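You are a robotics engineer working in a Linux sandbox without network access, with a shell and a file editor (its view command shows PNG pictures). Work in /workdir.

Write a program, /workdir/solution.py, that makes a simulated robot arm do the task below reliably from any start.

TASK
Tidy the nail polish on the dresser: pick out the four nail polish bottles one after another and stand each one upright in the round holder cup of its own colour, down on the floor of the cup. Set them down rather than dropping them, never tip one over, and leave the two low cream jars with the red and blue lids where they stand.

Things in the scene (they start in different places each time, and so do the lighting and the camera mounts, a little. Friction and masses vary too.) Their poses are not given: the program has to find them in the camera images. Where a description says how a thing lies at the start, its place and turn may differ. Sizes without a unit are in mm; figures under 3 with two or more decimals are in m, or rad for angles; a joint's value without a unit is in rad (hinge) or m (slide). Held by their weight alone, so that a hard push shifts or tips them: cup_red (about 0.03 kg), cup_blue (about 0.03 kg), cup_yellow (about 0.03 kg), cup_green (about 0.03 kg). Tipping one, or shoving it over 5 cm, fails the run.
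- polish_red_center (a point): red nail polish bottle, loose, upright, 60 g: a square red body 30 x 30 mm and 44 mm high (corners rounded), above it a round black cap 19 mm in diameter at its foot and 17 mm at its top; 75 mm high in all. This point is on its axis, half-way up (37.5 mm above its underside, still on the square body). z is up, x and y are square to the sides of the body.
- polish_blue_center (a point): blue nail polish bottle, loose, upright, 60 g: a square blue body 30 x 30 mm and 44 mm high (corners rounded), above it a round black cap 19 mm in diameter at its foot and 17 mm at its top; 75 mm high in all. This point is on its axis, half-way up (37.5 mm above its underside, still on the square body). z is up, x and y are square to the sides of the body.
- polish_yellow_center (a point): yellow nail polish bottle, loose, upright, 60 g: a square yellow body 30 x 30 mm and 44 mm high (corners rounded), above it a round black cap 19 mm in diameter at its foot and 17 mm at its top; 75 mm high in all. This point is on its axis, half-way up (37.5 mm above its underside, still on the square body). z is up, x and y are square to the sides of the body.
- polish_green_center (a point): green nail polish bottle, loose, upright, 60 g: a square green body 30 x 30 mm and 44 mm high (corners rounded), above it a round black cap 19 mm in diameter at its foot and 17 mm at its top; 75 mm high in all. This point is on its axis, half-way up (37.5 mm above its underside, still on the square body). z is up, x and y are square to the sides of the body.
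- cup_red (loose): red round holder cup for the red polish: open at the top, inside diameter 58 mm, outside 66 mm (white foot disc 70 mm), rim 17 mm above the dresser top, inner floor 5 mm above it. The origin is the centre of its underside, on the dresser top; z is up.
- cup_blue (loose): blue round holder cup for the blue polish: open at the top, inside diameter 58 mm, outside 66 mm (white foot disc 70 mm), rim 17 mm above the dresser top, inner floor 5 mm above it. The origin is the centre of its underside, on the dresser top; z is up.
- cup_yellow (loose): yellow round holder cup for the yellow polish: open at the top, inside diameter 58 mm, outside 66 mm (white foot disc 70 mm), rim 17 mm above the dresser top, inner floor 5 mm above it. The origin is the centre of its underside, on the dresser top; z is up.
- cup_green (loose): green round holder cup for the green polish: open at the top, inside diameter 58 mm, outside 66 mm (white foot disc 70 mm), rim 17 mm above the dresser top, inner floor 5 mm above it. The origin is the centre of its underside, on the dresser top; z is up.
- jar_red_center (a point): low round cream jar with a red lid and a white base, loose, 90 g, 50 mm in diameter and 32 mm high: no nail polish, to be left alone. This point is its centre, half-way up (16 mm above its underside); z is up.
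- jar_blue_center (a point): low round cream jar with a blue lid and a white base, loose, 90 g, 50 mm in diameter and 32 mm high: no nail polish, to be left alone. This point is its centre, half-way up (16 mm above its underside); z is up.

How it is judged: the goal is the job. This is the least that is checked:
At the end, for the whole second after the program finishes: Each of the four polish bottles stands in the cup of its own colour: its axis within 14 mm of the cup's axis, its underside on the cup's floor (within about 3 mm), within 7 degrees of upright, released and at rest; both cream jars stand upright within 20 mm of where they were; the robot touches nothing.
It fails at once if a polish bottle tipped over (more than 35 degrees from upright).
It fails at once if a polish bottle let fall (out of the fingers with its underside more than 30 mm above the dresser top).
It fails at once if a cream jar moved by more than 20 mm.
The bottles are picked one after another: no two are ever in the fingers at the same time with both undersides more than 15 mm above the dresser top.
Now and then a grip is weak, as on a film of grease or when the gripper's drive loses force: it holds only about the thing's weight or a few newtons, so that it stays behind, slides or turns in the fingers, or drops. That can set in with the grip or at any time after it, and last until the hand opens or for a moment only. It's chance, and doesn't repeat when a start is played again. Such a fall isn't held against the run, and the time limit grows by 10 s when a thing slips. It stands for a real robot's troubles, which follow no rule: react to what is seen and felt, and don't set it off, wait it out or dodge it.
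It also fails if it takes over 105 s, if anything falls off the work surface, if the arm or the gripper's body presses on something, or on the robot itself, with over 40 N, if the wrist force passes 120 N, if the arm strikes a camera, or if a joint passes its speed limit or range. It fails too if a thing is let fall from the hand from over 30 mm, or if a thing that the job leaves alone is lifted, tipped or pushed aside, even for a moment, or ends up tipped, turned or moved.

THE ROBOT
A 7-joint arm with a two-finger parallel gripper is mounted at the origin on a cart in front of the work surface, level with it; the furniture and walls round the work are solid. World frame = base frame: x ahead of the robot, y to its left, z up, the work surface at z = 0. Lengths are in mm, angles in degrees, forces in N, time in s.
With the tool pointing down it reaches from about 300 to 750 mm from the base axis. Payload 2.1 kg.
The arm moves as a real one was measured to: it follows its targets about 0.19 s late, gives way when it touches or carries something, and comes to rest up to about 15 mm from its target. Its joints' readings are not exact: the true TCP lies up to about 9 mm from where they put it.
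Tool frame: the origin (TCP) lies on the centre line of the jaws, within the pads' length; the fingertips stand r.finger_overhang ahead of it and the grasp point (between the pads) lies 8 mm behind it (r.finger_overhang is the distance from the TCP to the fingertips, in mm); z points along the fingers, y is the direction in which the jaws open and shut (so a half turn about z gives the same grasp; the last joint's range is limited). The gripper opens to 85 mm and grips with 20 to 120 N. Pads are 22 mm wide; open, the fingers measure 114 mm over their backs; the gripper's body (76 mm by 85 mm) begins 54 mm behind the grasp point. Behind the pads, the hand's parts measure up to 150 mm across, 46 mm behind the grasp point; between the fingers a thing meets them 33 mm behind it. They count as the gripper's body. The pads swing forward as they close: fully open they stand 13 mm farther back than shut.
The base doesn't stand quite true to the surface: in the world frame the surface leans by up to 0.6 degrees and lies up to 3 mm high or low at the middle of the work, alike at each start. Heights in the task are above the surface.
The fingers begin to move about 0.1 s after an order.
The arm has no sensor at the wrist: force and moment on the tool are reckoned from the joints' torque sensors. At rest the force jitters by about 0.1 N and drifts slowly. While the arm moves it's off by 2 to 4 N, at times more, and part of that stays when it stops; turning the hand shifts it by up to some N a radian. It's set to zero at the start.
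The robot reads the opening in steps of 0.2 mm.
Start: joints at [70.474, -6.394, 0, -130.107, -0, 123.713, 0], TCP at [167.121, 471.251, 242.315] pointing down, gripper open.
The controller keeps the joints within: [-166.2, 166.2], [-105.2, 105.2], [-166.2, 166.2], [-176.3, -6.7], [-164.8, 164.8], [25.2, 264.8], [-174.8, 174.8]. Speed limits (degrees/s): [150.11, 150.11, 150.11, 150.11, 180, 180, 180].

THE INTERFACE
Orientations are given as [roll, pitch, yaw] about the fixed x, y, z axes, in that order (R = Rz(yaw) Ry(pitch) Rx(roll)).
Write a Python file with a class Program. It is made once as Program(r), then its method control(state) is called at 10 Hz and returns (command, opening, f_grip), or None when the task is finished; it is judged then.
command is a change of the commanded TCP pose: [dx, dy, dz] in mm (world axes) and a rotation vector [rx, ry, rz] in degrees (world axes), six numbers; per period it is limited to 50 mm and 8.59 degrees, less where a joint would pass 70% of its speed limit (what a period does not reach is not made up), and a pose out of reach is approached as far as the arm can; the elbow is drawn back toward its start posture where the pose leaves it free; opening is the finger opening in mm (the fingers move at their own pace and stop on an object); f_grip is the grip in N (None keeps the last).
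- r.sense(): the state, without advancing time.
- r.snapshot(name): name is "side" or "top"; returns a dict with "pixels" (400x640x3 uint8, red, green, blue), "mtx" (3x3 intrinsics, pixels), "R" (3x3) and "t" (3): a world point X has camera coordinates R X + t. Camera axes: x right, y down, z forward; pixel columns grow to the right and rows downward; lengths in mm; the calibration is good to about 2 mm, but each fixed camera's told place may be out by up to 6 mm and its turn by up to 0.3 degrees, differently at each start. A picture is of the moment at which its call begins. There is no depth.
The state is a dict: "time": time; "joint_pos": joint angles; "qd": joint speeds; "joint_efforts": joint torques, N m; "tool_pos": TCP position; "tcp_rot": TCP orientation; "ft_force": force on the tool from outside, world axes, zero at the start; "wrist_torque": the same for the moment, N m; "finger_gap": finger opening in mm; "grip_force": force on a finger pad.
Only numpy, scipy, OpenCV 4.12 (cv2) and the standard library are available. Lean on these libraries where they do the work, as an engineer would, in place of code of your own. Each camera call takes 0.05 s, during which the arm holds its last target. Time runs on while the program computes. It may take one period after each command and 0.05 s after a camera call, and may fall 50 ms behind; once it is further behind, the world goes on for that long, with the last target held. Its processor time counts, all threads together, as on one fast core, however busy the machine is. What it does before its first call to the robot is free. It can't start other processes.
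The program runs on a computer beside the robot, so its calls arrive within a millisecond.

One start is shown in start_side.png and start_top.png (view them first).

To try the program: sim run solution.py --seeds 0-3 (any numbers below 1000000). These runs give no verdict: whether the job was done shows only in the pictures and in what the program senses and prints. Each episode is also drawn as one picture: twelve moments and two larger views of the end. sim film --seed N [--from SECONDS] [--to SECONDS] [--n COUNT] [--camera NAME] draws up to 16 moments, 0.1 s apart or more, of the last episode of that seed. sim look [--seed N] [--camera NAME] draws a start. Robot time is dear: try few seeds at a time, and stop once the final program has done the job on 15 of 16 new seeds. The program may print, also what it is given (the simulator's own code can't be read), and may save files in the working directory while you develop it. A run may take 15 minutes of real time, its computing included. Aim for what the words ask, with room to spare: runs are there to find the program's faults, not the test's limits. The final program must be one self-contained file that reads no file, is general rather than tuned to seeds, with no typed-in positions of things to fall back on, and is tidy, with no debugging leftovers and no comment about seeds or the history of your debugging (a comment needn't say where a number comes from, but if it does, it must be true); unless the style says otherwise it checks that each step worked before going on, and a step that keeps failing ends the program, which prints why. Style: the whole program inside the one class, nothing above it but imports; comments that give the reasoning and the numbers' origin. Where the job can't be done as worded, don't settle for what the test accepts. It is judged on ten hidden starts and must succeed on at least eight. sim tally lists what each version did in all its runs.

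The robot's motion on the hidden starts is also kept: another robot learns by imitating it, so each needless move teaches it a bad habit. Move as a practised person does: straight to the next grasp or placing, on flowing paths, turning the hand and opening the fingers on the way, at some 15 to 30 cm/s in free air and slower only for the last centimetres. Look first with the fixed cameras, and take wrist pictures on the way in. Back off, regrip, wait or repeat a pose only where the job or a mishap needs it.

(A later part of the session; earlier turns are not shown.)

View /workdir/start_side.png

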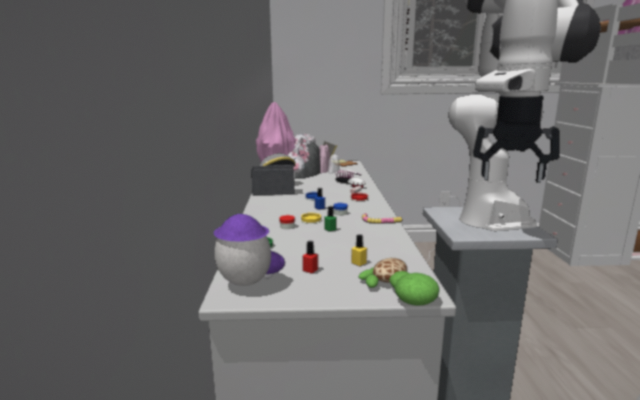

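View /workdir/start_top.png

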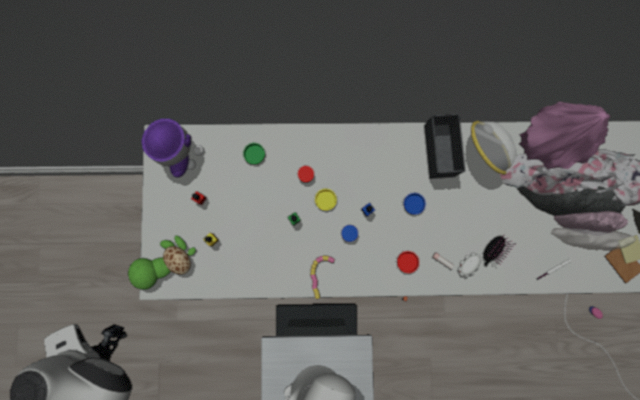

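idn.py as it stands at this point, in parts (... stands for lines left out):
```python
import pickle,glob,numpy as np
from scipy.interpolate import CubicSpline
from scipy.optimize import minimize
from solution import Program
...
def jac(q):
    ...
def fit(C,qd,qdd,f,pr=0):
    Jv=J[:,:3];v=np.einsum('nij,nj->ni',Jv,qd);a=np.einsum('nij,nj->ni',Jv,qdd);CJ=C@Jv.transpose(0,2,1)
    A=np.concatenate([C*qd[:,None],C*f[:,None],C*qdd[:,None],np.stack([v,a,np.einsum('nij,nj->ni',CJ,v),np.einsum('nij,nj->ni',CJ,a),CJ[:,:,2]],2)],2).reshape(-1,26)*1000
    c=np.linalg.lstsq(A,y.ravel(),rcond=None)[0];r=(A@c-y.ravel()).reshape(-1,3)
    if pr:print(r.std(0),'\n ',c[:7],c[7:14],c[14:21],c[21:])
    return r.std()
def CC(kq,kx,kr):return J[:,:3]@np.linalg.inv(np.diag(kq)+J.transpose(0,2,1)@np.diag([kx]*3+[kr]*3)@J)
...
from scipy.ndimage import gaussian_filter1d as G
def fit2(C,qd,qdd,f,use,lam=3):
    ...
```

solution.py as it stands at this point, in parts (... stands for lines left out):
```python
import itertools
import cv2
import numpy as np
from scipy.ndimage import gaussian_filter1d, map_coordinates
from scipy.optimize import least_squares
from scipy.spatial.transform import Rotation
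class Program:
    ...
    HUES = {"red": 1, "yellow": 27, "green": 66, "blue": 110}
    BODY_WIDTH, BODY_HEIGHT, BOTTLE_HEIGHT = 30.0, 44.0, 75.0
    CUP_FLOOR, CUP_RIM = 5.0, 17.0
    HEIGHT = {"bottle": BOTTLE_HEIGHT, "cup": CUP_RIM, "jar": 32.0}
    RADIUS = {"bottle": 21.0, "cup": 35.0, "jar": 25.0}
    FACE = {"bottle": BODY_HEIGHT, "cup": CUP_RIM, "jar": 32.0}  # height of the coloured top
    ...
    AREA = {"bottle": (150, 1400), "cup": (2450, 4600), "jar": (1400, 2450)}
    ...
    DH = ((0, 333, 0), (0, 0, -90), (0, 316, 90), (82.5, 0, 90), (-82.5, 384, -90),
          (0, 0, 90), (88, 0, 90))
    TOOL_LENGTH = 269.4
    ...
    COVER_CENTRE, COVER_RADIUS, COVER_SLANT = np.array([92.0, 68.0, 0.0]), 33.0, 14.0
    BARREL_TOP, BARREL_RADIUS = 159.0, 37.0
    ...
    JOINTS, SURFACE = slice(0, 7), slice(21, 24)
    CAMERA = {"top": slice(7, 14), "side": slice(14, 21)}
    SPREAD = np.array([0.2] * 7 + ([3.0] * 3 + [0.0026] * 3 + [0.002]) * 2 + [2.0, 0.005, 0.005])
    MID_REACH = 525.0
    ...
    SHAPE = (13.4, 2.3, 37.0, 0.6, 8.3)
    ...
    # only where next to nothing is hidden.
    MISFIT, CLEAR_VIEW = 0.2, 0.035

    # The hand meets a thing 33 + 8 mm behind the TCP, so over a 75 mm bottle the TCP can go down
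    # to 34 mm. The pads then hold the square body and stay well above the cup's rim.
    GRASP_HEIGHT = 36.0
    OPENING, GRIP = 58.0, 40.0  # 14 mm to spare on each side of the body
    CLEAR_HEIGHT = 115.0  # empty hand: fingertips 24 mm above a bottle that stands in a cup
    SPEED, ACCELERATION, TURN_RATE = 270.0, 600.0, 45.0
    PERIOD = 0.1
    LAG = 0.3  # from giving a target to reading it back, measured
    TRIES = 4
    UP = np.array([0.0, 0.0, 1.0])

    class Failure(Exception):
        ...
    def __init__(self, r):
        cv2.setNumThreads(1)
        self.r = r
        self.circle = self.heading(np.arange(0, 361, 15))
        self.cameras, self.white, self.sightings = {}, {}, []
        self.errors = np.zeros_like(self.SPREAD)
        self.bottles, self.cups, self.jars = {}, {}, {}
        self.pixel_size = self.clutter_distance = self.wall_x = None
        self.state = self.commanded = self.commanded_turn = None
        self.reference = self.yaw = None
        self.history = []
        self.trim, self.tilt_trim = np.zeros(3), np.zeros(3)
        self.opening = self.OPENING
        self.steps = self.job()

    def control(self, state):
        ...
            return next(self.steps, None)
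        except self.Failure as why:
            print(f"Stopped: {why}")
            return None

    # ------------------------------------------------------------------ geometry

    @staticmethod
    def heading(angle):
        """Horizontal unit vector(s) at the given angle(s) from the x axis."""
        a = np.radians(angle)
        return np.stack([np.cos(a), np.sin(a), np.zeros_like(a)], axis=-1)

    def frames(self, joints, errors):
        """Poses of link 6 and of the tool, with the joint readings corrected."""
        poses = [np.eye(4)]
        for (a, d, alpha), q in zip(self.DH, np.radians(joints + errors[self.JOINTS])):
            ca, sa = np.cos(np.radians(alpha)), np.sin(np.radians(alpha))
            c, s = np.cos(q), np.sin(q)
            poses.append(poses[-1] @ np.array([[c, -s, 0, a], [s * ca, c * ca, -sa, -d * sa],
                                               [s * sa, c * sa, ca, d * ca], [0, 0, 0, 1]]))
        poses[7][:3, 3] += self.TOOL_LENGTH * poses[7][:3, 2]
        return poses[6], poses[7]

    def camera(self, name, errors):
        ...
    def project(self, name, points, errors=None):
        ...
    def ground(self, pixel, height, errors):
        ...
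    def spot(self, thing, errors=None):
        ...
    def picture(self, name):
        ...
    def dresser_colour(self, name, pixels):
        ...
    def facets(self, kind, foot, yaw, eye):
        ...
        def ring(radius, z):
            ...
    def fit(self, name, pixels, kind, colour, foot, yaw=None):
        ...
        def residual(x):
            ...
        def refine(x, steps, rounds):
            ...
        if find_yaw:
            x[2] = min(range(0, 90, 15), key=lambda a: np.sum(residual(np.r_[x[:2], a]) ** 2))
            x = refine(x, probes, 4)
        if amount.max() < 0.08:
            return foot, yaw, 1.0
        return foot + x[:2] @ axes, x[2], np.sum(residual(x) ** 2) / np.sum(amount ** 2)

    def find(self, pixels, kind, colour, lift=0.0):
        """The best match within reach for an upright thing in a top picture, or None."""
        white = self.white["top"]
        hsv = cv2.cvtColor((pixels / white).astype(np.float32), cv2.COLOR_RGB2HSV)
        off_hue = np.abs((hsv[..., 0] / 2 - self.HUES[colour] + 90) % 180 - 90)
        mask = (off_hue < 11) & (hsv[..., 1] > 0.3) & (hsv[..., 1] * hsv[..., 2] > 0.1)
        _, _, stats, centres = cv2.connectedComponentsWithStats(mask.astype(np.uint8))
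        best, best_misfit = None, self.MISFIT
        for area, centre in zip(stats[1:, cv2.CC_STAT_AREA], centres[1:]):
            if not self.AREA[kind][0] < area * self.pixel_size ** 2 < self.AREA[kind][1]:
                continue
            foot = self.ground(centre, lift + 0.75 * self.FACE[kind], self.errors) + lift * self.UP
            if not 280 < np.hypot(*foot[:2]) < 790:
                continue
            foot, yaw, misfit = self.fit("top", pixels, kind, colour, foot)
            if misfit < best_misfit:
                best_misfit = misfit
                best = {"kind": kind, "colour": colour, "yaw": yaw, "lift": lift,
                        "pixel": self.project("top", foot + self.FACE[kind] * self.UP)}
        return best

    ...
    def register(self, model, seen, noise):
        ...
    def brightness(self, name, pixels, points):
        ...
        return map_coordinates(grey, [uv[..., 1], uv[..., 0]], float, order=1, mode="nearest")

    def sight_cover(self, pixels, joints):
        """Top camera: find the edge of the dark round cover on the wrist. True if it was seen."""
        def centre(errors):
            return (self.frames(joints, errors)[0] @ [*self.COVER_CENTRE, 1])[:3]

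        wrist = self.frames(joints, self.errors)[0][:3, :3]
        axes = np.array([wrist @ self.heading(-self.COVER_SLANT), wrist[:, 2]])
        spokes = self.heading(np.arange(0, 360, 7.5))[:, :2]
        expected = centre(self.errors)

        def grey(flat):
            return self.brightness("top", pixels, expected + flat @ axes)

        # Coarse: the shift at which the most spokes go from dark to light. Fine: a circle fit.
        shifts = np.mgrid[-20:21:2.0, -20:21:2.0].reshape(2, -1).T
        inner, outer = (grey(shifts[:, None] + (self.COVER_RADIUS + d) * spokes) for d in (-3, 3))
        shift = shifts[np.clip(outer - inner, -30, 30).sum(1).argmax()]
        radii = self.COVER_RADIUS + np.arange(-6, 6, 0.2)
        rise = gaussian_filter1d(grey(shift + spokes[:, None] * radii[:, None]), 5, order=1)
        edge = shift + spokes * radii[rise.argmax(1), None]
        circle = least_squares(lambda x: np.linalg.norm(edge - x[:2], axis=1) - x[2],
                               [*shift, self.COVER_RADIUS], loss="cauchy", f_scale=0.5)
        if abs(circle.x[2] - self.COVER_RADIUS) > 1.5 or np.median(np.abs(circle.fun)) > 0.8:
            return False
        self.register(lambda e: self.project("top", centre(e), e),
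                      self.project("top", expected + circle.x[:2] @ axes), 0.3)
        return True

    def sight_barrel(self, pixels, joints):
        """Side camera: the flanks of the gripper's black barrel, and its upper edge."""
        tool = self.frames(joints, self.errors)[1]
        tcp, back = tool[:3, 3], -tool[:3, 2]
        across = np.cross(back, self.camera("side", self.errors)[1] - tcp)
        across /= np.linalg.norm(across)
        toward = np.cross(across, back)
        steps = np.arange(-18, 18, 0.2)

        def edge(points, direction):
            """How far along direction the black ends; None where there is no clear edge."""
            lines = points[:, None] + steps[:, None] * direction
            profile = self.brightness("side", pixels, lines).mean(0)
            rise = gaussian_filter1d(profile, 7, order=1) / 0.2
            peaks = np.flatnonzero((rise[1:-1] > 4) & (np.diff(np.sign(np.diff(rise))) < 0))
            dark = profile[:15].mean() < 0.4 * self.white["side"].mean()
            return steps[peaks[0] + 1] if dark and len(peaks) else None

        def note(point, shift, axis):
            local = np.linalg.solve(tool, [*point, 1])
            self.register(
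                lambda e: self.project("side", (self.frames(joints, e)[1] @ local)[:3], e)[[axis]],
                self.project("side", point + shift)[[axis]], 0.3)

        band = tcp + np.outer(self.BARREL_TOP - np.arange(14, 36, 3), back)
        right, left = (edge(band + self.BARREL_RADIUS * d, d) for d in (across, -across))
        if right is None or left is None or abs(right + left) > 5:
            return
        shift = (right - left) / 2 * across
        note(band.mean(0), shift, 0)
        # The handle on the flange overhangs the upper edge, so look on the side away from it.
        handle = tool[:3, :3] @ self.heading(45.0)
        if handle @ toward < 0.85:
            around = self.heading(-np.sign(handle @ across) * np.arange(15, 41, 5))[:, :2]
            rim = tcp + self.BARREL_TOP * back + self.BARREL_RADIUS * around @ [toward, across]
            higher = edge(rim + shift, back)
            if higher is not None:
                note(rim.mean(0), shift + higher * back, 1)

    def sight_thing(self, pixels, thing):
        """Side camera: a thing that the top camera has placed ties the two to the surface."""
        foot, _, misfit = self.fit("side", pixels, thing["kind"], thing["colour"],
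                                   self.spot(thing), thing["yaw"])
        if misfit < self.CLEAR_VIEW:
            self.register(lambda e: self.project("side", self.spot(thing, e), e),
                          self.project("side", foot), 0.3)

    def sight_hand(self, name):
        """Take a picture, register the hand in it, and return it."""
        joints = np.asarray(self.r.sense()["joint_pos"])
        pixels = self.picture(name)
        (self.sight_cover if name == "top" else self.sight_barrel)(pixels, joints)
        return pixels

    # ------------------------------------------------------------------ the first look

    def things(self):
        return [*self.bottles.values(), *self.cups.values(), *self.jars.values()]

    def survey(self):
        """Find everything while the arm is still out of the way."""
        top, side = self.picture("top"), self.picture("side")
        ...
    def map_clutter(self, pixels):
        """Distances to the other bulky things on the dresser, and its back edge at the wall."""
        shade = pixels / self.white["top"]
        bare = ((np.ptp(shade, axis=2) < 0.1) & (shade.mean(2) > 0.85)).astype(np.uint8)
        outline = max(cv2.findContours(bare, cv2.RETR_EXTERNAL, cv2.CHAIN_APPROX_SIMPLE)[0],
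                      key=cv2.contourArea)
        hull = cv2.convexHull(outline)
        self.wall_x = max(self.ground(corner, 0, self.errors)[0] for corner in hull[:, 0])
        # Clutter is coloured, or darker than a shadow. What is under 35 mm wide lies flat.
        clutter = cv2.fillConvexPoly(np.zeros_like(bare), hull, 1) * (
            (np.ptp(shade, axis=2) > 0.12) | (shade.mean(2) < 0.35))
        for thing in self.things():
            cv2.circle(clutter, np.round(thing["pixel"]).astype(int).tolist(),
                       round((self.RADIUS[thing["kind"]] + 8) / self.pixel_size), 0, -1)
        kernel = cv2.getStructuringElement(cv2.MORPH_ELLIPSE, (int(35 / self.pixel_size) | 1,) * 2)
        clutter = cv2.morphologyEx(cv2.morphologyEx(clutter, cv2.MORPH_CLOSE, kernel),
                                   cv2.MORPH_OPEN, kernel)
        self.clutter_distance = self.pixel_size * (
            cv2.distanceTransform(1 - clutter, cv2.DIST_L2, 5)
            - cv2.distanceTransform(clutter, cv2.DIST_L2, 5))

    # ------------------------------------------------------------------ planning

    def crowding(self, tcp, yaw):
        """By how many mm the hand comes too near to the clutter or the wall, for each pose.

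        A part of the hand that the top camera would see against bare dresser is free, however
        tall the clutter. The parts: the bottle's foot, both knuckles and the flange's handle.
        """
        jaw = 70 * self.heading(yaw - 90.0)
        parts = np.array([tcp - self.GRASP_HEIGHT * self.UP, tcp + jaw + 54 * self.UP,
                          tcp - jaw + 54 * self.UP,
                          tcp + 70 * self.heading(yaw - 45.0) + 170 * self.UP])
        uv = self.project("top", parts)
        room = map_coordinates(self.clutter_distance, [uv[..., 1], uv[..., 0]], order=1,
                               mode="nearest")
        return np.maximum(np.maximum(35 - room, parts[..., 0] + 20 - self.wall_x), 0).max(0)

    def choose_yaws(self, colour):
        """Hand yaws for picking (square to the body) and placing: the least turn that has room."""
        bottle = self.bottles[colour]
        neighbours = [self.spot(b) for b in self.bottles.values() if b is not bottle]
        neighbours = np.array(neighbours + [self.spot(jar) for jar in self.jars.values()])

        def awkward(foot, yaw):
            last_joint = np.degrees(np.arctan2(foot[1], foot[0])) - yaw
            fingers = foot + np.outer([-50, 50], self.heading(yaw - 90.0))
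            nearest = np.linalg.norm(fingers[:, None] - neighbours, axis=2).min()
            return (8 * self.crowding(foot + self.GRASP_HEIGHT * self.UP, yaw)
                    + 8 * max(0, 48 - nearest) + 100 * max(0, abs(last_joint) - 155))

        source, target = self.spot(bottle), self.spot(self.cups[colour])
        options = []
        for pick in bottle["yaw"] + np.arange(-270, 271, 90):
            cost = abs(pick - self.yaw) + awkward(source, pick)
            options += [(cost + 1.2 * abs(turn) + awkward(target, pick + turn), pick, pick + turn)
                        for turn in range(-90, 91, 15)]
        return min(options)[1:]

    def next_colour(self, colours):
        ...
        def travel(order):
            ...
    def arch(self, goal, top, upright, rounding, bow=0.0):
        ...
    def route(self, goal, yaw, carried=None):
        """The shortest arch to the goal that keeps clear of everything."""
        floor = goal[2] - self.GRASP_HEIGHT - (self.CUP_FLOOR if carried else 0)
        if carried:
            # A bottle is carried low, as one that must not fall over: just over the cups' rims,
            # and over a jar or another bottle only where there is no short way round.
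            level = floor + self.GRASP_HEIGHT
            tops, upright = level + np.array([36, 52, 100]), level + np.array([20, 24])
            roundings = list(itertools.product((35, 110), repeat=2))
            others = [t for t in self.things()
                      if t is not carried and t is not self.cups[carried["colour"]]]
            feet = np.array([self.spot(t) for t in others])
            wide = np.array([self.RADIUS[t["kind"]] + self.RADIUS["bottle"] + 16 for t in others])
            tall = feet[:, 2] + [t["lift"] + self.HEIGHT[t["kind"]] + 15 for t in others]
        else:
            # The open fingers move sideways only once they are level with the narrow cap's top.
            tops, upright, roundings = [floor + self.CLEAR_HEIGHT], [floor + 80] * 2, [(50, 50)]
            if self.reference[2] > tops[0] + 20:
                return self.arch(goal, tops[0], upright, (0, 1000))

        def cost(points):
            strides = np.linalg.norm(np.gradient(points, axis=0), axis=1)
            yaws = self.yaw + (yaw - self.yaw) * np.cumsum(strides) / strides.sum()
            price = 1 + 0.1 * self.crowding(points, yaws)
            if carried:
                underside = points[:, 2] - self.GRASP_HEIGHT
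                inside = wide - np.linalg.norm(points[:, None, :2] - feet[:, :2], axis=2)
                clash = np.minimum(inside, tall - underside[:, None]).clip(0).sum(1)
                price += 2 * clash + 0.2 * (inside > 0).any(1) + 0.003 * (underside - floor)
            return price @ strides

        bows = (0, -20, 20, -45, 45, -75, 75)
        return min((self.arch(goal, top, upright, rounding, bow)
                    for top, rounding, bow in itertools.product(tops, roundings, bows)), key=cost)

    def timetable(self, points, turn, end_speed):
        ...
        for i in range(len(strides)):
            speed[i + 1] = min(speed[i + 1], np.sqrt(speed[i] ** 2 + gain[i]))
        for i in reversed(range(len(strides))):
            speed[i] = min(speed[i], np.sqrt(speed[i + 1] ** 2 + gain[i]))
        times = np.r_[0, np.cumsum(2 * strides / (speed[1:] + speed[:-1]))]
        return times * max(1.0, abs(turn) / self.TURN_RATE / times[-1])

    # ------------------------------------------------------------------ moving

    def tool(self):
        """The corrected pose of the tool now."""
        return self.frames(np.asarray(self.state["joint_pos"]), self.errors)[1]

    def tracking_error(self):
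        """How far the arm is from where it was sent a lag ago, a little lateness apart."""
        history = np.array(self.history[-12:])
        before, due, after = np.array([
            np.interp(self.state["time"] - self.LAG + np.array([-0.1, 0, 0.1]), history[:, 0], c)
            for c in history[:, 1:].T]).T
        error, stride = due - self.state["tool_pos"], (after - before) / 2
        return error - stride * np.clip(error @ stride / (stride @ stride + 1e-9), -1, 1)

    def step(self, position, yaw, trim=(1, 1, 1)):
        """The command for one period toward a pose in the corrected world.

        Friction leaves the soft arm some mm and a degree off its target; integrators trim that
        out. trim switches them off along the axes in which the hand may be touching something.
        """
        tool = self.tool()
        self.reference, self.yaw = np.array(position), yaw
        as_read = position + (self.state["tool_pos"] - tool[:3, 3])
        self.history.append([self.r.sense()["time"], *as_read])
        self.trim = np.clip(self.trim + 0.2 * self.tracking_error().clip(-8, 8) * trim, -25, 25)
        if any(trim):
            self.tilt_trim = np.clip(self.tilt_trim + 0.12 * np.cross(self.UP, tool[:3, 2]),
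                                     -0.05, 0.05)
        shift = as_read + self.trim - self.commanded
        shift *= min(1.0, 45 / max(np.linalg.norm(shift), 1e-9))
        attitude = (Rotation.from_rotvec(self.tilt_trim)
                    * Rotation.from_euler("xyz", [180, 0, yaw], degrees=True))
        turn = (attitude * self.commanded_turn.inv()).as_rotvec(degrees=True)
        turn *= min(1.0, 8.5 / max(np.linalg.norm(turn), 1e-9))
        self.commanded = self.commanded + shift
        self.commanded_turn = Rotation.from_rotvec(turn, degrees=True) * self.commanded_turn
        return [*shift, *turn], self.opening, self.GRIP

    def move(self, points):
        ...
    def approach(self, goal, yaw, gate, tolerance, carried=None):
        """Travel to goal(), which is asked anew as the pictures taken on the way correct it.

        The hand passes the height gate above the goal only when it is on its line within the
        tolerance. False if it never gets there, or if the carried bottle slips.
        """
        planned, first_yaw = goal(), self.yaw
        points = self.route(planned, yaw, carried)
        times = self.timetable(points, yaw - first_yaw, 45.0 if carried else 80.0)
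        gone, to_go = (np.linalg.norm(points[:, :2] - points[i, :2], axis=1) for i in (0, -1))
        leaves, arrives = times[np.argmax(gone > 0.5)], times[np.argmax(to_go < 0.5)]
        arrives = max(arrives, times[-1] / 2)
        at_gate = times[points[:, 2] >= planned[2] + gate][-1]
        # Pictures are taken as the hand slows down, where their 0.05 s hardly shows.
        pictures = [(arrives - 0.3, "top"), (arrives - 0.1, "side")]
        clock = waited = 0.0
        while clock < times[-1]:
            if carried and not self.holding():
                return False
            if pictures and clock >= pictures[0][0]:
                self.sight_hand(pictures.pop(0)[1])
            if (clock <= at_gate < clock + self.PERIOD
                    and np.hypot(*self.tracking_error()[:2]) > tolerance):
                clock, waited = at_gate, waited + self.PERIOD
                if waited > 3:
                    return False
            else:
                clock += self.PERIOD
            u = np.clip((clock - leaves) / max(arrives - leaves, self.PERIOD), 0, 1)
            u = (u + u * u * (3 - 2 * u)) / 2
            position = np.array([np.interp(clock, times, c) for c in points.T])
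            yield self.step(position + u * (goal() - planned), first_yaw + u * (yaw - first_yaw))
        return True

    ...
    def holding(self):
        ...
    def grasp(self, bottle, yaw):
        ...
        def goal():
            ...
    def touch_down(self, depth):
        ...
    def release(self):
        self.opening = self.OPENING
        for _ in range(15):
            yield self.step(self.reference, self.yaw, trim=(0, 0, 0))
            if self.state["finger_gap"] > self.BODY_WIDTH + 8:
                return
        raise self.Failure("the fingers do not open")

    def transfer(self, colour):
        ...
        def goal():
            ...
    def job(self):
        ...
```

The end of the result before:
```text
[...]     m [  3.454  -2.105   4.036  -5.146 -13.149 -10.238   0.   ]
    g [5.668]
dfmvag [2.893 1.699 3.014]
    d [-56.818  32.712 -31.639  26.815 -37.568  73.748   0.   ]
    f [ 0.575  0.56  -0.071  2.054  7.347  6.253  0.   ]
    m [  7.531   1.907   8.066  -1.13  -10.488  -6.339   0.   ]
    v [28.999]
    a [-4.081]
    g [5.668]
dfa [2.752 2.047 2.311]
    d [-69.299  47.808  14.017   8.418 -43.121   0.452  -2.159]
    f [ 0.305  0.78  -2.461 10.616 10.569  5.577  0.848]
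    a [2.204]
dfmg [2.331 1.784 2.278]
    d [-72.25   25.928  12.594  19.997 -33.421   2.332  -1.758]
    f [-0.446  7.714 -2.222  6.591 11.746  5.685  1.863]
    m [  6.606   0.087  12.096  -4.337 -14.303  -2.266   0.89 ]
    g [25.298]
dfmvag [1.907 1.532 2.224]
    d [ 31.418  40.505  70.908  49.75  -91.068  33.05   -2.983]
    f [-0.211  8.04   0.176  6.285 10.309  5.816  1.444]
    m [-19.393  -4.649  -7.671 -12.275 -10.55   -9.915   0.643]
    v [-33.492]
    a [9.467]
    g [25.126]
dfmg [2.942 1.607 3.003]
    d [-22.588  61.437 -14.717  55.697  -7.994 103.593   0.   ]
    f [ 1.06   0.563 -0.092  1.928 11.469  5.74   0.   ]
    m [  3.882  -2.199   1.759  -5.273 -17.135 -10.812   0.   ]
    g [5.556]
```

```bash
cd /workdir; sed -i '/^from scipy.ndimage import gaussian_filter1d as G/,$d' idn.py; cat >> idn.py <<'E'
from scipy.ndimage import gaussian_filter1d as G
def fit3(x,qd,qdd,f,pr=0):
    k=np.exp(x);C=CC(kq*k[:7],400*k[7],15*k[8]);Jv=J[:,:3];Jw=Jv+np.cross(J[:,3:],[0,0,.25],axisa=1,axisc=1)
    mv=lambda A,b:np.einsum('nij,nj->ni',A,b);T=lambda A:A.transpose(0,2,1)
    A=np.concatenate([C*qd[:,None]*4,C*f[:,None]*.5,C*qdd[:,None]*.3,np.stack([mv(Jv,qd)*.1,mv(Jv,qdd)*.01,mv(C@T(Jw),mv(Jw,qdd))*4,(C@T(Jw))[:,:,2]*3,mv(C@T(Jv),mv(Jv,qd))*30,mv(C@T(J[:,3:]),mv(J[:,3:],qd))*2],2)],2)*1000
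    A=G(A,1,axis=0).reshape(-1,27);Y=G(y,1,axis=0).ravel();c=np.linalg.solve(A.T@A+25*np.eye(27),A.T@Y);r=(A@c-Y).reshape(-1,3)
    if pr:print(r.std(0),k,'\n',c[:7]*4,c[7:14]*.5,c[14:21]*.3,c[21:]*[.1,.01,4,3,30,2])
    if pr==2:print(r[::12].T.round(1))
    return r.std()+.01*x@x
fit3(np.zeros(9),qd,qdd,f,2)
o=minimize(fit3,np.zeros(9),args=(qd,qdd,f));fit3(o.x,qd,qdd,f,1);fit3(o.x,qd2,qdd2,g,1)
E
OMP_NUM_THREADS=1 python3 idn.py
```

```text
728 [5.44 3.92 4.09]
[2.009 1.452 2.212] [1. 1. 1. 1. 1. 1. 1. 1. 1.] 
 [-0.223  2.272  0.153  3.541 -6.199  1.722  2.317] [ 0.213  0.832 -0.059  0.637  1.209  0.548 -0.03 ] [-0.093 -0.169 -0.122 -0.462 -0.113 -0.224 -0.062] [  0.026  -0.002   3.929   2.543 -26.116   3.708]
[[-1.4  0.2 -1.1  2.8  0.6  2.1 -0.6  0.4  0.1  2.2  3.1 -1.7 -1.7 -0.9 -0.   1.8  1.7  1.4 -0.9  1.1  1.3  3.2  3.3 -1.3  2.3 -2.9  3.8 -2.2  1.8  1.4 -1.4  3.5  1.  -1.9  5.1 -3.2 -2.   1.9 -1.7
   3.7 -0.1  2.  -0.1  1.7  0.   1.3 -2.6  0.5  3.4  0.3  5.8  2.1 -2.7  3.3 -0.8 -1.3  3.3  0.1 -2.  -0.9  3. ]
 [-0.9 -0.5 -0.1  0.2  2.  -1.3 -0.2  2.3 -2.8  1.2  0.1  1.2  2.2  1.6  0.5 -0.5  0.   2.9  0.1  1.2 -2.5  1.6  1.6  0.3 -2.3  0.4 -1.6  0.2  0.3  1.5 -0.1 -0.   0.8  0.9 -2.  -0.5 -0.4 -1.2 -0.4
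  -2.8  0.9  2.4  0.2 -0.9 -1.9 -1.9 -1.3  0.2 -2.7 -3.3  1.6  0.7 -1.2 -1.  -2.8 -2.8 -1.9  0.9  2.5  2.8 -0.3]
 [ 0.9 -0.9 -1.4  0.9 -0.   0.6  0.8 -0.  -0.7  0.9  5.3 -4.4 -6.  -5.2 -1.9  0.5  0.6  1.  -0.5 -0.2 -1.   2.5 -3.5 -0.9  0.5  4.   0.8 -1.4 -2.3  2.1  0.3 -3.2  1.   1.7 -1.4 -0.5  2.5  1.4 -0.2
  -1.3 -1.3 -1.7  2.3  1.8 -3.5 -2.2 -2.1 -0.  -0.1  0.4 -1.8  0.7  4.1  0.8  1.4  0.7 -0.1 -1.3 -1.9  1.1  0.6]]
[1.873 1.352 2.212] [1.202 0.718 1.323 0.817 0.552 0.651 0.782 0.99  0.328] 
 [-0.363  2.151  0.121  4.356 -4.527  1.671  3.089] [ 0.218  0.709 -0.071  0.695  1.141  0.522  0.145] [-0.056 -0.131 -0.106 -0.502 -0.165 -0.259 -0.051] [  0.01   -0.003   3.9     2.334 -16.598   2.152]
[1.839 1.514 2.229] [1.202 0.718 1.323 0.817 0.552 0.651 0.782 0.99  0.328] 
 [-2.43   1.876  2.296  3.982 -3.204  1.384  2.966] [ 0.026  0.694 -0.051  0.707  0.738  0.554  0.22 ] [-0.121 -0.135 -0.021 -0.555 -0.12  -0.247 -0.064] [  0.023  -0.002   3.56    2.338 -21.029   2.214]
```

```bash
cd /workdir; sed -i '/^def fit3/,$d' idn.py; cat >> idn.py <<'E'
Jv=J[:,:3]
for v0 in(.02,.06):
  for m in (0,1):
    A=np.concatenate([Jv*qd2[:,None]*.05,Jv*np.tanh(qd2/v0)[:,None]*.004,Jv*qdd2[:,None]*.005*m,np.tile(np.eye(3)*.005,(len(y),1,1))],2)*1000
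    w=np.linalg.norm(np.einsum('nij,nj->ni',Jv,qd),axis=1)>.02
    A=G(A,1,axis=0)[w].reshape(-1,24);Y=G(y,1,axis=0)[w].ravel();c=np.linalg.solve(A.T@A+25*np.eye(24),A.T@Y)
    print(Y.reshape(-1,3).std(0),(A@c-Y).reshape(-1,3).std(0),'\n',c[:7]*50,c[7:14]*4,c[14:21]*5,c[21:]*5)
E
OMP_NUM_THREADS=1 python3 idn.py
```

```text
728 [5.44 3.92 4.09]
[5.837 4.23  4.223] [3.076 2.144 3.101] 
 [-25.55   59.552  -7.218  51.398   6.629  88.556   0.   ] [-0.167  1.895  1.113  4.853  9.128  9.233  0.   ] [0. 0. 0. 0. 0. 0. 0.] [-0.143  0.048  3.658]
[5.837 4.23  4.223] [2.718 1.858 3.146] 
 [-24.14   60.453  -5.322  53.483  -0.233  86.484   0.   ] [-0.513  1.795  0.608  4.442  7.37  10.86   0.   ] [ 3.649 -0.761  3.299 -3.971 -3.686 -5.644  0.   ] [-0.11   0.021  3.71 ]
[5.837 4.23  4.223] [3.215 2.24  3.05 ] 
 [-26.175  59.702  -5.277  50.763  20.438  84.479   0.   ] [-0.26   1.991  0.8    5.381  6.817 10.741  0.   ] [0. 0. 0. 0. 0. 0. 0.] [-0.023  0.137  3.715]
[5.837 4.23  4.223] [2.866 1.95  3.094] 
 [-24.509  60.63   -2.117  52.912  10.859  82.604   0.   ] [-0.645  1.82   0.027  4.831  5.062 12.273  0.   ] [ 3.918 -0.502  3.141 -3.793 -3.673 -6.054  0.   ] [-0.007  0.096  3.762]
```

```bash
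cd /workdir; cat > part3.txt <<'E'
    # ------------------------------------------------------------------ moving

    def tool(self):
        """The corrected pose of the tool now."""
        return self.frames(np.asarray(self.state["joint_pos"]), self.errors)[-1]

    def tracking_error(self):
        """How far the arm is from where it was sent a lag ago, a little lateness apart."""
        history = np.array(self.history[-12:])
        moments = self.state["time"] - self.LAG + np.array([-1, 0, 1]) * self.PERIOD
        before, due, after = self.along(moments, history[:, 0], history[:, 1:])
        error, stride = due - self.state["tool_pos"], (after - before) / 2
        return error - stride * np.clip(error @ stride / (stride @ stride + 1e-9), -0.6, 0.6)

    def drag(self, velocity):
        """How far friction holds the TCP back at this velocity, beyond the common lag."""
        poses = self.frames(np.asarray(self.state["joint_pos"]), self.errors)
        axes = poses[:, :3, 2]
        jacobian = np.vstack([np.cross(axes, poses[-1, :3, 3] - poses[:, :3, 3]).T, axes.T])
        rates = np.linalg.pinv(jacobian)[:, :3] @ velocity
        return jacobian[:3] @ (self.JOINT_LAG * rates + self.JOINT_STICK * np.tanh(rates / 0.02))

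    def step(self, position, yaw, velocity=(0, 0, 0), servo=(1, 1, 1)):
        """The command for one period toward a pose in the corrected world.

        Friction leaves the soft arm some mm and a degree off its target. What can be foreseen is
        added to the target; feedback, slow enough for the lag, trims out the rest. servo switches
        that off along the axes in which the hand may be touching something.
        """
        tool = self.tool()
        self.reference, self.yaw = np.array(position), yaw
        as_read = position + (self.state["tool_pos"] - tool[:3, 3])
        self.history.append([self.r.sense()["time"], *as_read])
        error = self.tracking_error().clip(-8, 8) * servo
        self.trim = np.clip(self.trim + 0.24 * error, -20, 20)
        if any(servo):
            self.tilt_trim = np.clip(self.tilt_trim + 0.12 * np.cross(self.UP, tool[:3, 2]),
                                     -0.05, 0.05)
        shift = as_read + self.drag(velocity) + self.trim + 0.4 * error - self.commanded
        shift *= min(1.0, 45 / max(np.linalg.norm(shift), 1e-9))
        attitude = (Rotation.from_rotvec(self.tilt_trim)
                    * Rotation.from_euler("xyz", [180, 0, yaw], degrees=True))
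        turn = (attitude * self.commanded_turn.inv()).as_rotvec(degrees=True)
        turn *= min(1.0, 8.5 / max(np.linalg.norm(turn), 1e-9))
        self.commanded = self.commanded + shift
        self.commanded_turn = Rotation.from_rotvec(turn, degrees=True) * self.commanded_turn
        return [*shift, *turn], self.opening, self.GRIP

    def on_path(self, clock, times, points):
        """Position and velocity on a timed path."""
        before, now, after = self.along(clock + np.array([-1, 0, 1]) * self.PERIOD, times, points)
        return now, (after - before) / (2 * self.PERIOD)

    def withdraw(self, place):
        """Lift the open hand clear of the bottles and take it to a place in free air."""
        points = self.arch(place, place[2], (self.CAP_LEVEL, place[2]), (70, 0))
        times = self.timetable(points, 0, self.SPEED)
        for clock in np.arange(self.PERIOD, times[-1] + self.LAG, self.PERIOD):
            position, velocity = self.on_path(clock, times, points)
            yield self.step(position, self.yaw, velocity)

    def approach(self, goal, yaw, gate, tolerance, carried=None):
        """Travel to goal(), which is asked anew as the pictures taken on the way correct it.

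        The hand passes the height gate above the goal only when it is on its line within the
        tolerance. Returns None on arrival, otherwise what went wrong.
        """
        planned, first_yaw = goal(), self.yaw
        points = self.route(planned, yaw, carried)
        times = self.timetable(points, yaw - first_yaw, 45.0 if carried else 80.0)
        gone, to_go = (np.linalg.norm(points[:, :2] - points[i, :2], axis=1) for i in (0, -1))
        leaves = times[np.argmax(gone > 0.5)]
        arrives = max(times[np.argmax(to_go < 0.5)], times[-1] / 2)
        at_gate = times[points[:, 2] >= planned[2] + gate].max(initial=0)
        # Pictures are taken as the hand slows down, where their 0.05 s hardly shows.
        pictures = [(arrives - 0.3, "top"), (arrives - 0.1, "side")]
        clock, waited, forces = 0.0, 0.0, []
        while clock < times[-1]:
            # The force reading drifts by some N on the way, but not by 8 N in half a second.
            if clock > 2 * self.PERIOD:
                forces.append(np.array(self.state["ft_force"]))
                if np.linalg.norm(forces[-1] - forces[-6:][0]) > 8:
                    self.reference = self.tool()[:3, 3]
                    return "the hand met something"
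            # A failing grip: stop at the first place where the bottle can stand.
            if carried and not self.holding() and self.free_spot(self.reference, carried):
                return "the grip gave way"
            if pictures and clock >= pictures[0][0]:
                self.look(pictures.pop(0)[1])
            blocked = (clock <= at_gate < clock + self.PERIOD
                       and np.hypot(*self.tracking_error()[:2]) > tolerance)
            if blocked:
                clock, waited = at_gate, waited + self.PERIOD
                if waited > 2:
                    return "the arm did not settle"
            else:
                clock += self.PERIOD
            position, velocity = self.on_path(clock, times, points)
            u = np.clip((clock - leaves) / max(arrives - leaves, self.PERIOD), 0, 1)
            u = (u + u * u * (3 - 2 * u)) / 2
            yield self.step(position + u * (goal() - planned), first_yaw + u * (yaw - first_yaw),
                            velocity * (not blocked))
        return None

    # ------------------------------------------------------------------ the job

    def holding(self):
        """Whether the pads press firmly on the square body."""
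        return (abs(self.state["finger_gap"] - self.BODY_WIDTH) < 3
                and self.state["grip_force"] > 0.6 * self.GRIP)

    def grasp(self, bottle, yaw):
        """Go to a bottle and close on it. Returns None if it is held, otherwise what went wrong."""
        def goal():
            return self.spot(bottle) + (bottle["lift"] + self.GRASP_HEIGHT) * self.UP

        # At the gate the fingertips are 4 mm above the body.
        trouble = yield from self.approach(goal, yaw, gate=22, tolerance=7)
        if trouble:
            return trouble
        # The fingers need 0.3 s to meet the bottle, so they start during the last few mm.
        for _ in range(15):
            miss = goal() - self.tool()[:3, 3]
            if np.hypot(*miss[:2]) < 3 and abs(miss[2]) < 8:
                break
            yield self.step(goal(), yaw)
        self.opening = 0.0
        for period in range(8):
            yield self.step(self.reference, yaw, servo=(period < 2,) * 3)
            if period < 2:
                self.look(("top", "side")[period])
            elif self.holding():
                return None
        return "no firm grip"

    def set_down(self, height):
        """Lower the bottle until it is borne from below, which is due at this TCP height.

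        Returns how much higher than that the hand stopped. In a weak grip the bottle yields
        without a force to feel, so the hand also stops 3 mm below the height.
        """
        free = self.state["ft_force"][2]
        while self.reference[2] > height - 15:
            above = self.tool()[2, 3] - height
            # Further from the expected touch, a larger force is asked for than the noise can give.
            if self.state["ft_force"][2] - free > (2.5 if above < 4 else 5) or above < -3:
                break
            speed = np.clip(4 * (self.reference[2] - height), 18, 80)
            yield self.step(self.reference - speed * self.PERIOD * self.UP, self.yaw,
                            -speed * self.UP, servo=(1, 1, 0))
        return self.tool()[2, 3] - height

    def release(self):
        """Take the pressure off and open until the pads are well clear of the body."""
        self.opening = self.OPENING
        rest = np.array([*self.reference[:2], max(self.reference[2], self.tool()[2, 3])])
        for _ in range(20):
            yield self.step(rest, self.yaw, servo=(0, 0, 0))
            if self.state["finger_gap"] > self.BODY_WIDTH + 8 and self.state["grip_force"] < 1:
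                return
        raise self.Failure("the fingers do not open")

    def note(self, bottle, foot, lift):
        """Record that a bottle now stands at foot, square to the hand."""
        bottle.update(lift=lift, yaw=self.yaw % 90,
                      pixel=self.project("top", self.surface(foot)
                                         + (lift + self.BODY_HEIGHT) * self.UP))

    def transfer(self, colour):
        """One try at standing a bottle in its cup. Returns None, or what went wrong."""
        bottle, cup = self.bottles[colour], self.cups[colour]
        pick_yaw, place_yaw = self.choose_yaws(colour)
        trouble = yield from self.grasp(bottle, pick_yaw)
        if trouble:
            # A bottle that was between the pads, only weakly held, needs no looking for.
            there = abs(self.state["finger_gap"] - self.BODY_WIDTH) < 3
            yield from self.release()
            if not there:
                yield from self.inspect([colour])
            return trouble
        grasp_joints = np.array(self.state["joint_pos"])

        def over(foot, yaw):
            """TCP position that puts the held bottle's underside at foot.

            The jaws centre the bottle between them; along the pads it stays where it stood.
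            """
            held = np.linalg.solve(self.frames(grasp_joints, self.errors)[-1],
                                   [*(self.spot(bottle) + bottle["lift"] * self.UP), 1])
            return foot + held[2] * self.UP - held[0] * self.heading(yaw)

        def in_cup():
            return over(self.spot(cup) + self.CUP_FLOOR * self.UP, place_yaw)

        # At the gate the bottle's underside is 5 mm above the rim.
        trouble = yield from self.approach(in_cup, place_yaw, 17, 3.5, bottle)
        if not trouble:
            # The rim would stop the bottle 12 mm early; one that has slid down lands early too.
            early = yield from self.set_down(in_cup()[2])
            if self.state["finger_gap"] < self.EMPTY_GAP:
                trouble = "the bottle slipped out"
            elif early > 7 and self.holding():
                trouble = "the bottle touched down too high"
            else:
                yield from self.release()
                self.note(bottle, self.spot(cup), self.CUP_FLOOR)
                self.placed.add(colour)
                return None

        # Stand the bottle on the dresser, so that it can be gripped afresh.
        if self.state["finger_gap"] > self.EMPTY_GAP and not self.free_spot(self.reference, bottle):
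            aside = self.nearest_free_spot(bottle)
            yield from self.approach(lambda: over(aside, self.yaw), self.yaw, 17, 7, bottle)
        if self.state["finger_gap"] > self.EMPTY_GAP:
            yield from self.set_down(over(self.surface(self.reference), self.yaw)[2])
        kept = self.state["finger_gap"] > self.EMPTY_GAP
        self.note(bottle, self.tool()[:3, 3] - over(np.zeros(3), self.yaw), 0.0)
        yield from self.release()
        if not kept or trouble != "the grip gave way":
            yield from self.inspect([colour])
        return trouble

    def inspect(self, colours):
        """Draw the arm back, as it hides the dresser from above, and see where these bottles are.

        190 mm toward the base uncovers what was under the hand; the start pose uncovers all.
        """
        radius = np.hypot(*self.reference[:2])
        back = self.reference * max(310, radius - 190) / radius
        back[2] = max(self.reference[2], self.CLEAR_HEIGHT + 10)
        for place in (back, self.home):
            yield from self.withdraw(place)
            pixels = self.look("top")
            colours = [c for c in colours if c not in self.confirmed and not self.refind(pixels, c)]
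            if not colours:
                return
        raise self.Failure(f"the {colours[0]} bottle is not seen standing anywhere")

    def job(self):
        self.commanded = np.array(self.state["tool_pos"])
        self.commanded_turn = Rotation.from_euler("xyz", self.state["tcp_rot"], degrees=True)
        self.survey()
        self.home = self.reference = self.tool()[:3, 3]
        self.yaw = self.state["tcp_rot"][2]
        self.history.append([self.r.sense()["time"] - self.PERIOD, *self.commanded])
        mishaps = dict.fromkeys(self.HUES, 0)
        while len(self.confirmed) < len(self.HUES):
            left = [colour for colour in self.HUES if colour not in self.placed]
            if not left:
                yield from self.inspect(list(self.HUES))
                continue
            colour = self.next_colour(left)
            mishaps[colour] += 1
            if mishaps[colour] > self.TRIES:
                raise self.Failure(f"the {colour} bottle is not in its cup after {self.TRIES} tries")
            trouble = yield from self.transfer(colour)
            if trouble:
                print(f"{self.state['time']:.1f} s, {colour} bottle: {trouble}")
        print("All four bottles stand in their cups.")
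E
python3 - <<'E'
s=open('solution.py').read()
s=s[:s.index("    # ------------------------------------------------------------------ moving")]+open('part3.txt').read()
def R(a,b,n=1):
    global s
    assert s.count(a)>=1,a
    s=s.replace(a,b)
R('"""Poses of link 6 and of the tool, with the joint readings corrected."""','"""Poses of links 1 to 6 and, last, of the tool, with the joint readings corrected."""')
R("return poses[6], poses[7]","return np.array(poses[1:])")
R("errors)[0] @ [*self.COVER","errors)[5] @ [*self.COVER");R("self.errors)[0][:3, :3]","self.errors)[5, :3, :3]")
R("self.frames(joints, self.errors)[1]","self.frames(joints, self.errors)[-1]");R("self.frames(joints, e)[1]","self.frames(joints, e)[-1]")
R("    def frames(",'''    @staticmethod
    def along(moments, times, points):
        """Points of a timed path at the given moments."""
        return np.array([np.interp(moments, times, column) for column in points.T]).T

    def frames(''')
R("    def spot(",'''    def surface(self, point):
        """The point of the dresser top straight under or over a point."""
        x, y = point[:2]
        return np.array([x, y, self.errors[self.SURFACE] @ [1, x - self.MID_REACH, y]])

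    def spot(''')
R("    TRIES = 4\n",'''    # Fitted to recorded motion: each joint's further lag (s) and its friction's offset (rad).
    JOINT_LAG = np.array([-0.025, 0.06, -0.005, 0.052, 0.0, 0.088, 0.0])
    JOINT_STICK = np.array([0.0, 0.0019, 0.001, 0.0048, 0.008, 0.0095, 0.0])
    TRIES = 5
''')
R("    CLEAR_HEIGHT =","    EMPTY_GAP = 12.0  # less than the cap's 17 mm: nothing is between the pads\n    CAP_LEVEL = 80.0  # below this TCP height the open fingers move only up and down\n    CLEAR_HEIGHT =")
R("self.reference = self.yaw = None","self.home = self.reference = self.yaw = None\n        self.placed, self.confirmed = set(), set()  # colours felt, and then seen, to be in place")
R("self.trim, self.tilt_trim = np.zeros(3), np.zeros(3)","self.trim, self.tilt_trim = np.zeros(3), np.zeros(3)")
a=s.index("    def sight_hand");b=s.index("    def things(")
s=s[:a]+"    # ------------------------------------------------------------------ looking\n\n"+s[b:]
R("    # ------------------------------------------------------------------ planning\n",'''    def look(self, name):
        """Take a picture, register the hand in it, and check on the bottles placed so far."""
        joints = np.asarray(self.r.sense()["joint_pos"])
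        pixels = self.picture(name)
        if name == "side":
            self.sight_barrel(pixels, joints)
        else:
            self.sight_cover(pixels, joints)
            for colour in self.placed - self.confirmed:
                self.confirm(pixels, colour)
        return pixels

    def shades(self, pixels, points):
        """Brightness and colourfulness at points in a top picture; the dresser has 1 and 0."""
        uv = self.project("top", points).astype(np.float32)
        shade = cv2.remap(pixels, uv[..., 0], uv[..., 1], cv2.INTER_LINEAR) / self.white["top"]
        return shade.max(-1), np.ptp(shade, axis=-1)

    def in_view(self, pixels, cup):
        """Whether a cup shows its colour all round, but for what a bottle's cap may hide."""
        value, chroma = self.shades(
            pixels, self.spot(cup) + self.CUP_RIM * self.UP + 28 * self.circle[None])
        return np.mean(chroma > 0.3 * value) > 0.8

    def cap_over(self, pixels, cup):
        """The foot of the upright bottle whose black cap shows over a cup, or None."""
        feet = np.mgrid[-30:31, -30:31, 0:1].reshape(3, -1).T + self.spot(cup)
        cap = np.vstack([5 * self.circle[:-1:4] + (self.CUP_FLOOR + z) * self.UP for z in (50, 73)])
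        value, chroma = (a.mean(1) for a in self.shades(pixels, feet[:, None] + cap))
        best = np.argmin(value + 2 * chroma)
        black = value[best] < 0.55 and chroma[best] < 0.35 * chroma.max()
        return feet[best] if black else None

    def confirm(self, pixels, colour):
        """Tick a bottle off if it is seen within the 11 mm of play that it has in its cup."""
        cup = self.cups[colour]
        foot = self.cap_over(pixels, cup) if self.in_view(pixels, cup) else None
        if foot is not None and np.linalg.norm(foot - self.spot(cup)) < 11:
            self.confirmed.add(colour)

    def refind(self, pixels, colour):
        """After a mishap, find a bottle and its cup anew. False if either is not to be seen."""
        cup = self.find(pixels, "cup", colour) or self.cups[colour]
        foot = None
        if self.in_view(pixels, cup):
            # The first picture had no arm's shadow in it, so it holds unless the cup has moved.
            if np.linalg.norm(self.spot(cup) - self.spot(self.cups[colour])) > 2:
                self.cups[colour] = cup
            if colour in self.placed:
                self.confirm(pixels, colour)
                if colour in self.confirmed:
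                    return True
            foot = self.cap_over(pixels, cup)
        # The cup is painted out, or a bottle right beside it would merge with it.
        without_cup = cv2.circle(pixels.copy(), np.round(cup["pixel"]).astype(int).tolist(),
                                 round(self.RADIUS["cup"] / self.pixel_size),
                                 self.white["top"].tolist(), -1)
        bottle = self.find(without_cup, "bottle", colour)
        if bottle:
            self.bottles[colour] = bottle
        elif foot is not None:
            self.note(self.bottles[colour], foot, self.CUP_FLOOR)
        else:
            return False
        self.placed.discard(colour)
        return True

    # ------------------------------------------------------------------ planning

    def free_spot(self, point, bottle):
        """Whether the bottle could stand on the dresser under a point, with room for the hand."""
        return all(np.hypot(*(self.spot(thing) - point)[:2]) > (62 if thing["kind"] == "cup" else 75)
                   for thing in self.things() if thing is not bottle)

    def nearest_free_spot(self, bottle):
        for distance in range(25, 151, 25):
            for point in map(self.surface, self.reference + distance * self.circle):
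                if (self.free_spot(point, bottle)
                        and not self.crowding(point + self.GRASP_HEIGHT * self.UP, self.yaw)):
                    return point
        return self.spot(bottle)
''')
a=s.index("        # Clutter is coloured");b=s.index("        self.clutter_distance = self.pixel_size")
s=s[:a]+'''        # Clutter is coloured, or darker than most shadows. Hollows are filled in, and what is
        # under 35 mm wide is taken to lie flat.
        clutter = cv2.fillConvexPoly(np.zeros_like(bare), hull, 1) * (
            (np.ptp(shade, axis=2) > 0.15) | (shade.mean(2) < 0.5))
        for thing in self.things():
            cv2.circle(clutter, np.round(thing["pixel"]).astype(int).tolist(),
                       round((self.RADIUS[thing["kind"]] + 35) / self.pixel_size), 0, -1)
        for operation, size in ((cv2.MORPH_CLOSE, 65), (cv2.MORPH_OPEN, 35)):
            clutter = cv2.morphologyEx(clutter, operation, cv2.getStructuringElement(
                cv2.MORPH_ELLIPSE, (int(size / self.pixel_size) | 1,) * 2))
'''+s[b:]
a=s.index("        tall the clutter. The parts");b=s.index("    def choose_yaws")
s=s[:a]+'''        tall the clutter. The parts: the bottle's foot, both knuckles, and the corners of the
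        handle on the flange. Clutter may be low but the wall is not, so it counts fivefold.
        """
        parts = np.array([tcp + reach * self.heading(yaw + angle) + height * self.UP
                          for reach, angle, height in ((0, 0.0, -self.GRASP_HEIGHT),
                                                       (70, 90.0, 54), (70, -90.0, 54),
                                                       (92, -23.0, 170), (92, -67.0, 170))])
        uv = self.project("top", parts)
        room = map_coordinates(self.clutter_distance, [uv[..., 1], uv[..., 0]], order=1,
                               mode="nearest")
        room[:3] -= 20  # the half width of the foot and of a knuckle
        return np.maximum(10 - room, 5 * (parts[..., 0] + 22 - self.wall_x)).clip(0).max(0)

'''+s[b:]
R("floor = goal[2] - self.GRASP_HEIGHT - (self.CUP_FLOOR if carried else 0)\n","""if np.hypot(*(goal - self.reference)[:2]) < 8 and abs(yaw - self.yaw) < 10:
            return np.linspace(self.reference, goal, 20)  # the fingers are round it already
        floor = self.surface(goal)[2]
""")
R("""            # The open fingers move sideways only once they are level with the narrow cap's top.
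            tops, upright, roundings = [floor + self.CLEAR_HEIGHT], [floor + 80] * 2, [(50, 50)]
            if self.reference[2] > tops[0] + 20:
""","""            tops, upright = [floor + self.CLEAR_HEIGHT], [floor + self.CAP_LEVEL] * 2
            roundings = [(50, 50)]
            if self.reference[2] > tops[0] + 80:  # from high up: one sweep down
""")
R("def find(self, pixels, kind, colour, lift=0.0):","def find(self, pixels, kind, colour):")
R("self.ground(centre, lift + 0.75 * self.FACE[kind], self.errors) + lift * self.UP","self.ground(centre, 0.75 * self.FACE[kind], self.errors)")
R('"lift": lift,','"lift": 0.0,')
open('solution.py','w').write(s)
E
cat >> wrap.txt <<'E'
    def set_down(s,h):
        e=yield from Base.set_down(s,h); s.__dict__.setdefault('E',[]).append(round(float(e),1)); return e
    def confirm(s,p,c):
        Base.confirm(s,p,c)
        if c in s.confirmed: s.__dict__.setdefault('C',[]).append((s.cap_over(p,s.cups[c])-s.spot(s.cups[c]))[:2].round().tolist())
        if len(s.confirmed)==4: print('early',s.E,'off',s.C)
E
cat > sm.py <<'E'
import pickle,sys,numpy as np
for tag in sys.argv[1:]:
    L=pickle.load(open('d/r%s.pkl'%tag,'rb'))['L']
    w=[round(L[i][0]['time'],1) for i in range(1,len(L)) if 'approach' in L[i][6] and np.abs(L[i][1]-L[i-1][1]).max()<.02]
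    weak=[(round(l[0]['time'],1),round(l[0]['finger_gap']),round(l[0]['grip_force'])) for l in L if l[5]==0 and 'grasp' not in l[6] and (l[0]['grip_force']<33 or l[0]['finger_gap']<28.5)]
    print(tag,'waits',w,'weak',weak,'yaws',[int(L[i][2]) for i in range(1,len(L)) if L[i][5]!=L[i-1][5]],'e',[(L[i][3]-L[i][1])[:2].round().tolist() for i in range(1,len(L)) if L[i][5]>L[i-1][5]])
E
cat > go.sh <<'E'
cat solution.py wrap.txt > dev.py; sim run dev.py --seeds $1 | sed 's/(forces.*limit)//' | tee out.txt; python3 sm.py $(awk '/ log /{print $2}' out.txt)
E
bash go.sh 0-5
```

```text
seed 0: ran (34.31 s, 0.21 s of it while the program computed)
  peaks : {'wrist_N': 8.37, 'joint_speed': 0.49}
  printed:
    9.5 s, green bottle: the hand met something
    early [1.5, -0.7, 1.3, 0.4, 2.1] off [[-1.0, 5.0], [1.0, 0.0], [-4.0, -3.0], [-3.0, -1.0]]
    All four bottles stand in their cups.
    log 0752
seed 1: ran (34.17 s, 0.42 s of it while the program computed)
  peaks : {'wrist_N': 8.07, 'joint_speed': 0.6}
  printed:
    17.1 s, green bottle: the grip gave way
    26.5 s, yellow bottle: the grip gave way
    early [-2.7, 0.4, -1.4, -4.0, -0.6, -2.4] off [[2.0, 5.0], [-7.0, 1.0], [4.0, 7.0], [0.0, 3.0]]
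    All four bottles stand in their cups.
    log 9631
seed 2: ran (28.22 s, 0.17 s of it while the program computed)
  peaks : {'wrist_N': 5.58, 'joint_speed': 0.58}
  printed:
    early [-0.4, 1.2, 1.1, -2.3] off [[-1.0, 4.0], [-4.0, 0.0], [0.0, 6.0], [-4.0, 1.0]]
    All four bottles stand in their cups.
    log 6835
seed 3: ran (34.14 s, 0.39 s of it while the program computed)
  peaks : {'wrist_N': 5.73, 'joint_speed': 0.54}
  printed:
    5.0 s, green bottle: the grip gave way
    19.6 s, red bottle: the grip gave way
    early [-4.6, 1.5, -0.4, -3.5, 1.6, -0.4] off [[6.0, 0.0], [5.0, 3.0], [0.0, -3.0], [5.0, 2.0]]
    All four bottles stand in their cups.
    log 4239
seed 4: ran (29.3 s, 0.35 s of it while the program computed)
  peaks : {'wrist_N': 8.26, 'joint_speed': 0.47}
  printed:
    early [3.9, -0.7, -3.3, -0.0] off [[-1.0, 8.0], [0.0, 2.0], [-2.0, -6.0], [0.0, 0.0]]
    All four bottles stand in their cups.
    log 2326
seed 5: ran (34.63 s, 0.38 s of it while the program computed)
  peaks : {'wrist_N': 9.97, 'joint_speed': 0.46}
  printed:
    15.0 s, red bottle: the hand met something
    early [-1.1, 2.7, -0.6, 2.0, 1.0] off [[-1.0, 0.0], [-2.0, 3.0], [1.0, 2.0], [0.0, -5.0]]
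    All four bottles stand in their cups.
    log 6484
seed 0 drawn, picture: /workdir/pics/film_22_0.png
seed 1 drawn, picture: /workdir/pics/film_22_1.png
seed 2 drawn, picture: /workdir/pics/film_22_2.png
seed 3 drawn, picture: /workdir/pics/film_22_3.png
seed 4 drawn, picture: /workdir/pics/film_22_4.png
seed 5 drawn, picture: /workdir/pics/film_22_5.png
6 run
0752 waits [] weak [] yaws [45, 45, 45, 45, 103, 103, 101, 101, 162, 162] e [[-1.0, 0.0], [0.0, 1.0], [-0.0, 2.0], [-2.0, -0.0], [-3.0, -1.0]]
9631 waits [8.6, 11.7] weak [(4.9, 30, 17), (5.0, 30, 16), (5.1, 30, 16), (5.2, 30, 16), (5.4, 30, 16), (5.5, 30, 16), (5.6, 30, 16), (5.7, 30, 16), (5.8, 30, 16), (5.9, 30, 16), (6.0, 30, 16), (6.1, 30, 16), (6.2, 30, 16), (6.3, 30, 16), (6.4, 30, 16), (6.5, 30, 16), (6.6, 30, 16), (16.1, 30, 22), (16.2, 30, 18), (16.3, 30, 18), (16.4, 30, 18), (16.5, 30, 18), (16.6, 30, 18), (16.7, 30, 18), (16.8, 30, 18), (25.3, 29, 27), (25.4, 30, 21), (25.5, 30, 21), (25.6, 30, 21), (25.7, 30, 21), (25.8, 30, 21), (25.9, 30, 21), (26.0, 30, 21), (26.1, 30, 21), (26.2, 30, 21)] yaws [120, 120, 34, 4, -21, -21, -21, -21, -84, -84, -84, -129] e [[2.0, 1.0], [-3.0, -2.0], [2.0, 1.0], [-1.0, 1.0], [-0.0, 0.0], [1.0, 1.0]]
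6835 waits [] weak [] yaws [65, 65, 53, 98, 77, 122, 17, 2] e [[-1.0, 0.0], [-2.0, -0.0], [-4.0, 2.0], [-1.0, -1.0]]
4239 waits [23.0] weak [(3.9, 30, 2), (4.0, 30, 1), (4.1, 30, 1), (4.2, 30, 1), (4.3, 30, 1), (4.4, 30, 1), (4.5, 30, 1), (4.6, 30, 1), (4.7, 30, 2), (18.4, 30, 18), (18.5, 30, 14), (18.6, 30, 14), (18.7, 30, 14), (18.8, 30, 14), (18.9, 30, 14), (19.0, 30, 14), (19.1, 30, 14), (19.2, 30, 14), (19.3, 30, 14)] yaws [165, 165, 165, 120, 119, 119, 158, 158, 158, 143, 161, 116] e [[0.0, 0.0], [2.0, -1.0], [0.0, -1.0], [1.0, -0.0], [2.0, -0.0], [0.0, 1.0]]
2326 waits [12.8, 12.9] weak [] yaws [90, 90, -48, -48, -79, -79, -43, -43] e [[-2.0, 3.0], [-0.0, -0.0], [-1.0, -1.0], [-2.0, 0.0]]
6484 waits [] weak [] yaws [106, 106, 63, 63, 61, 61, 113, 113, 87, 87] e [[-2.0, 1.0], [-4.0, -1.0], [-1.0, 0.0], [-0.0, 1.0], [0.0, -0.0]]
```

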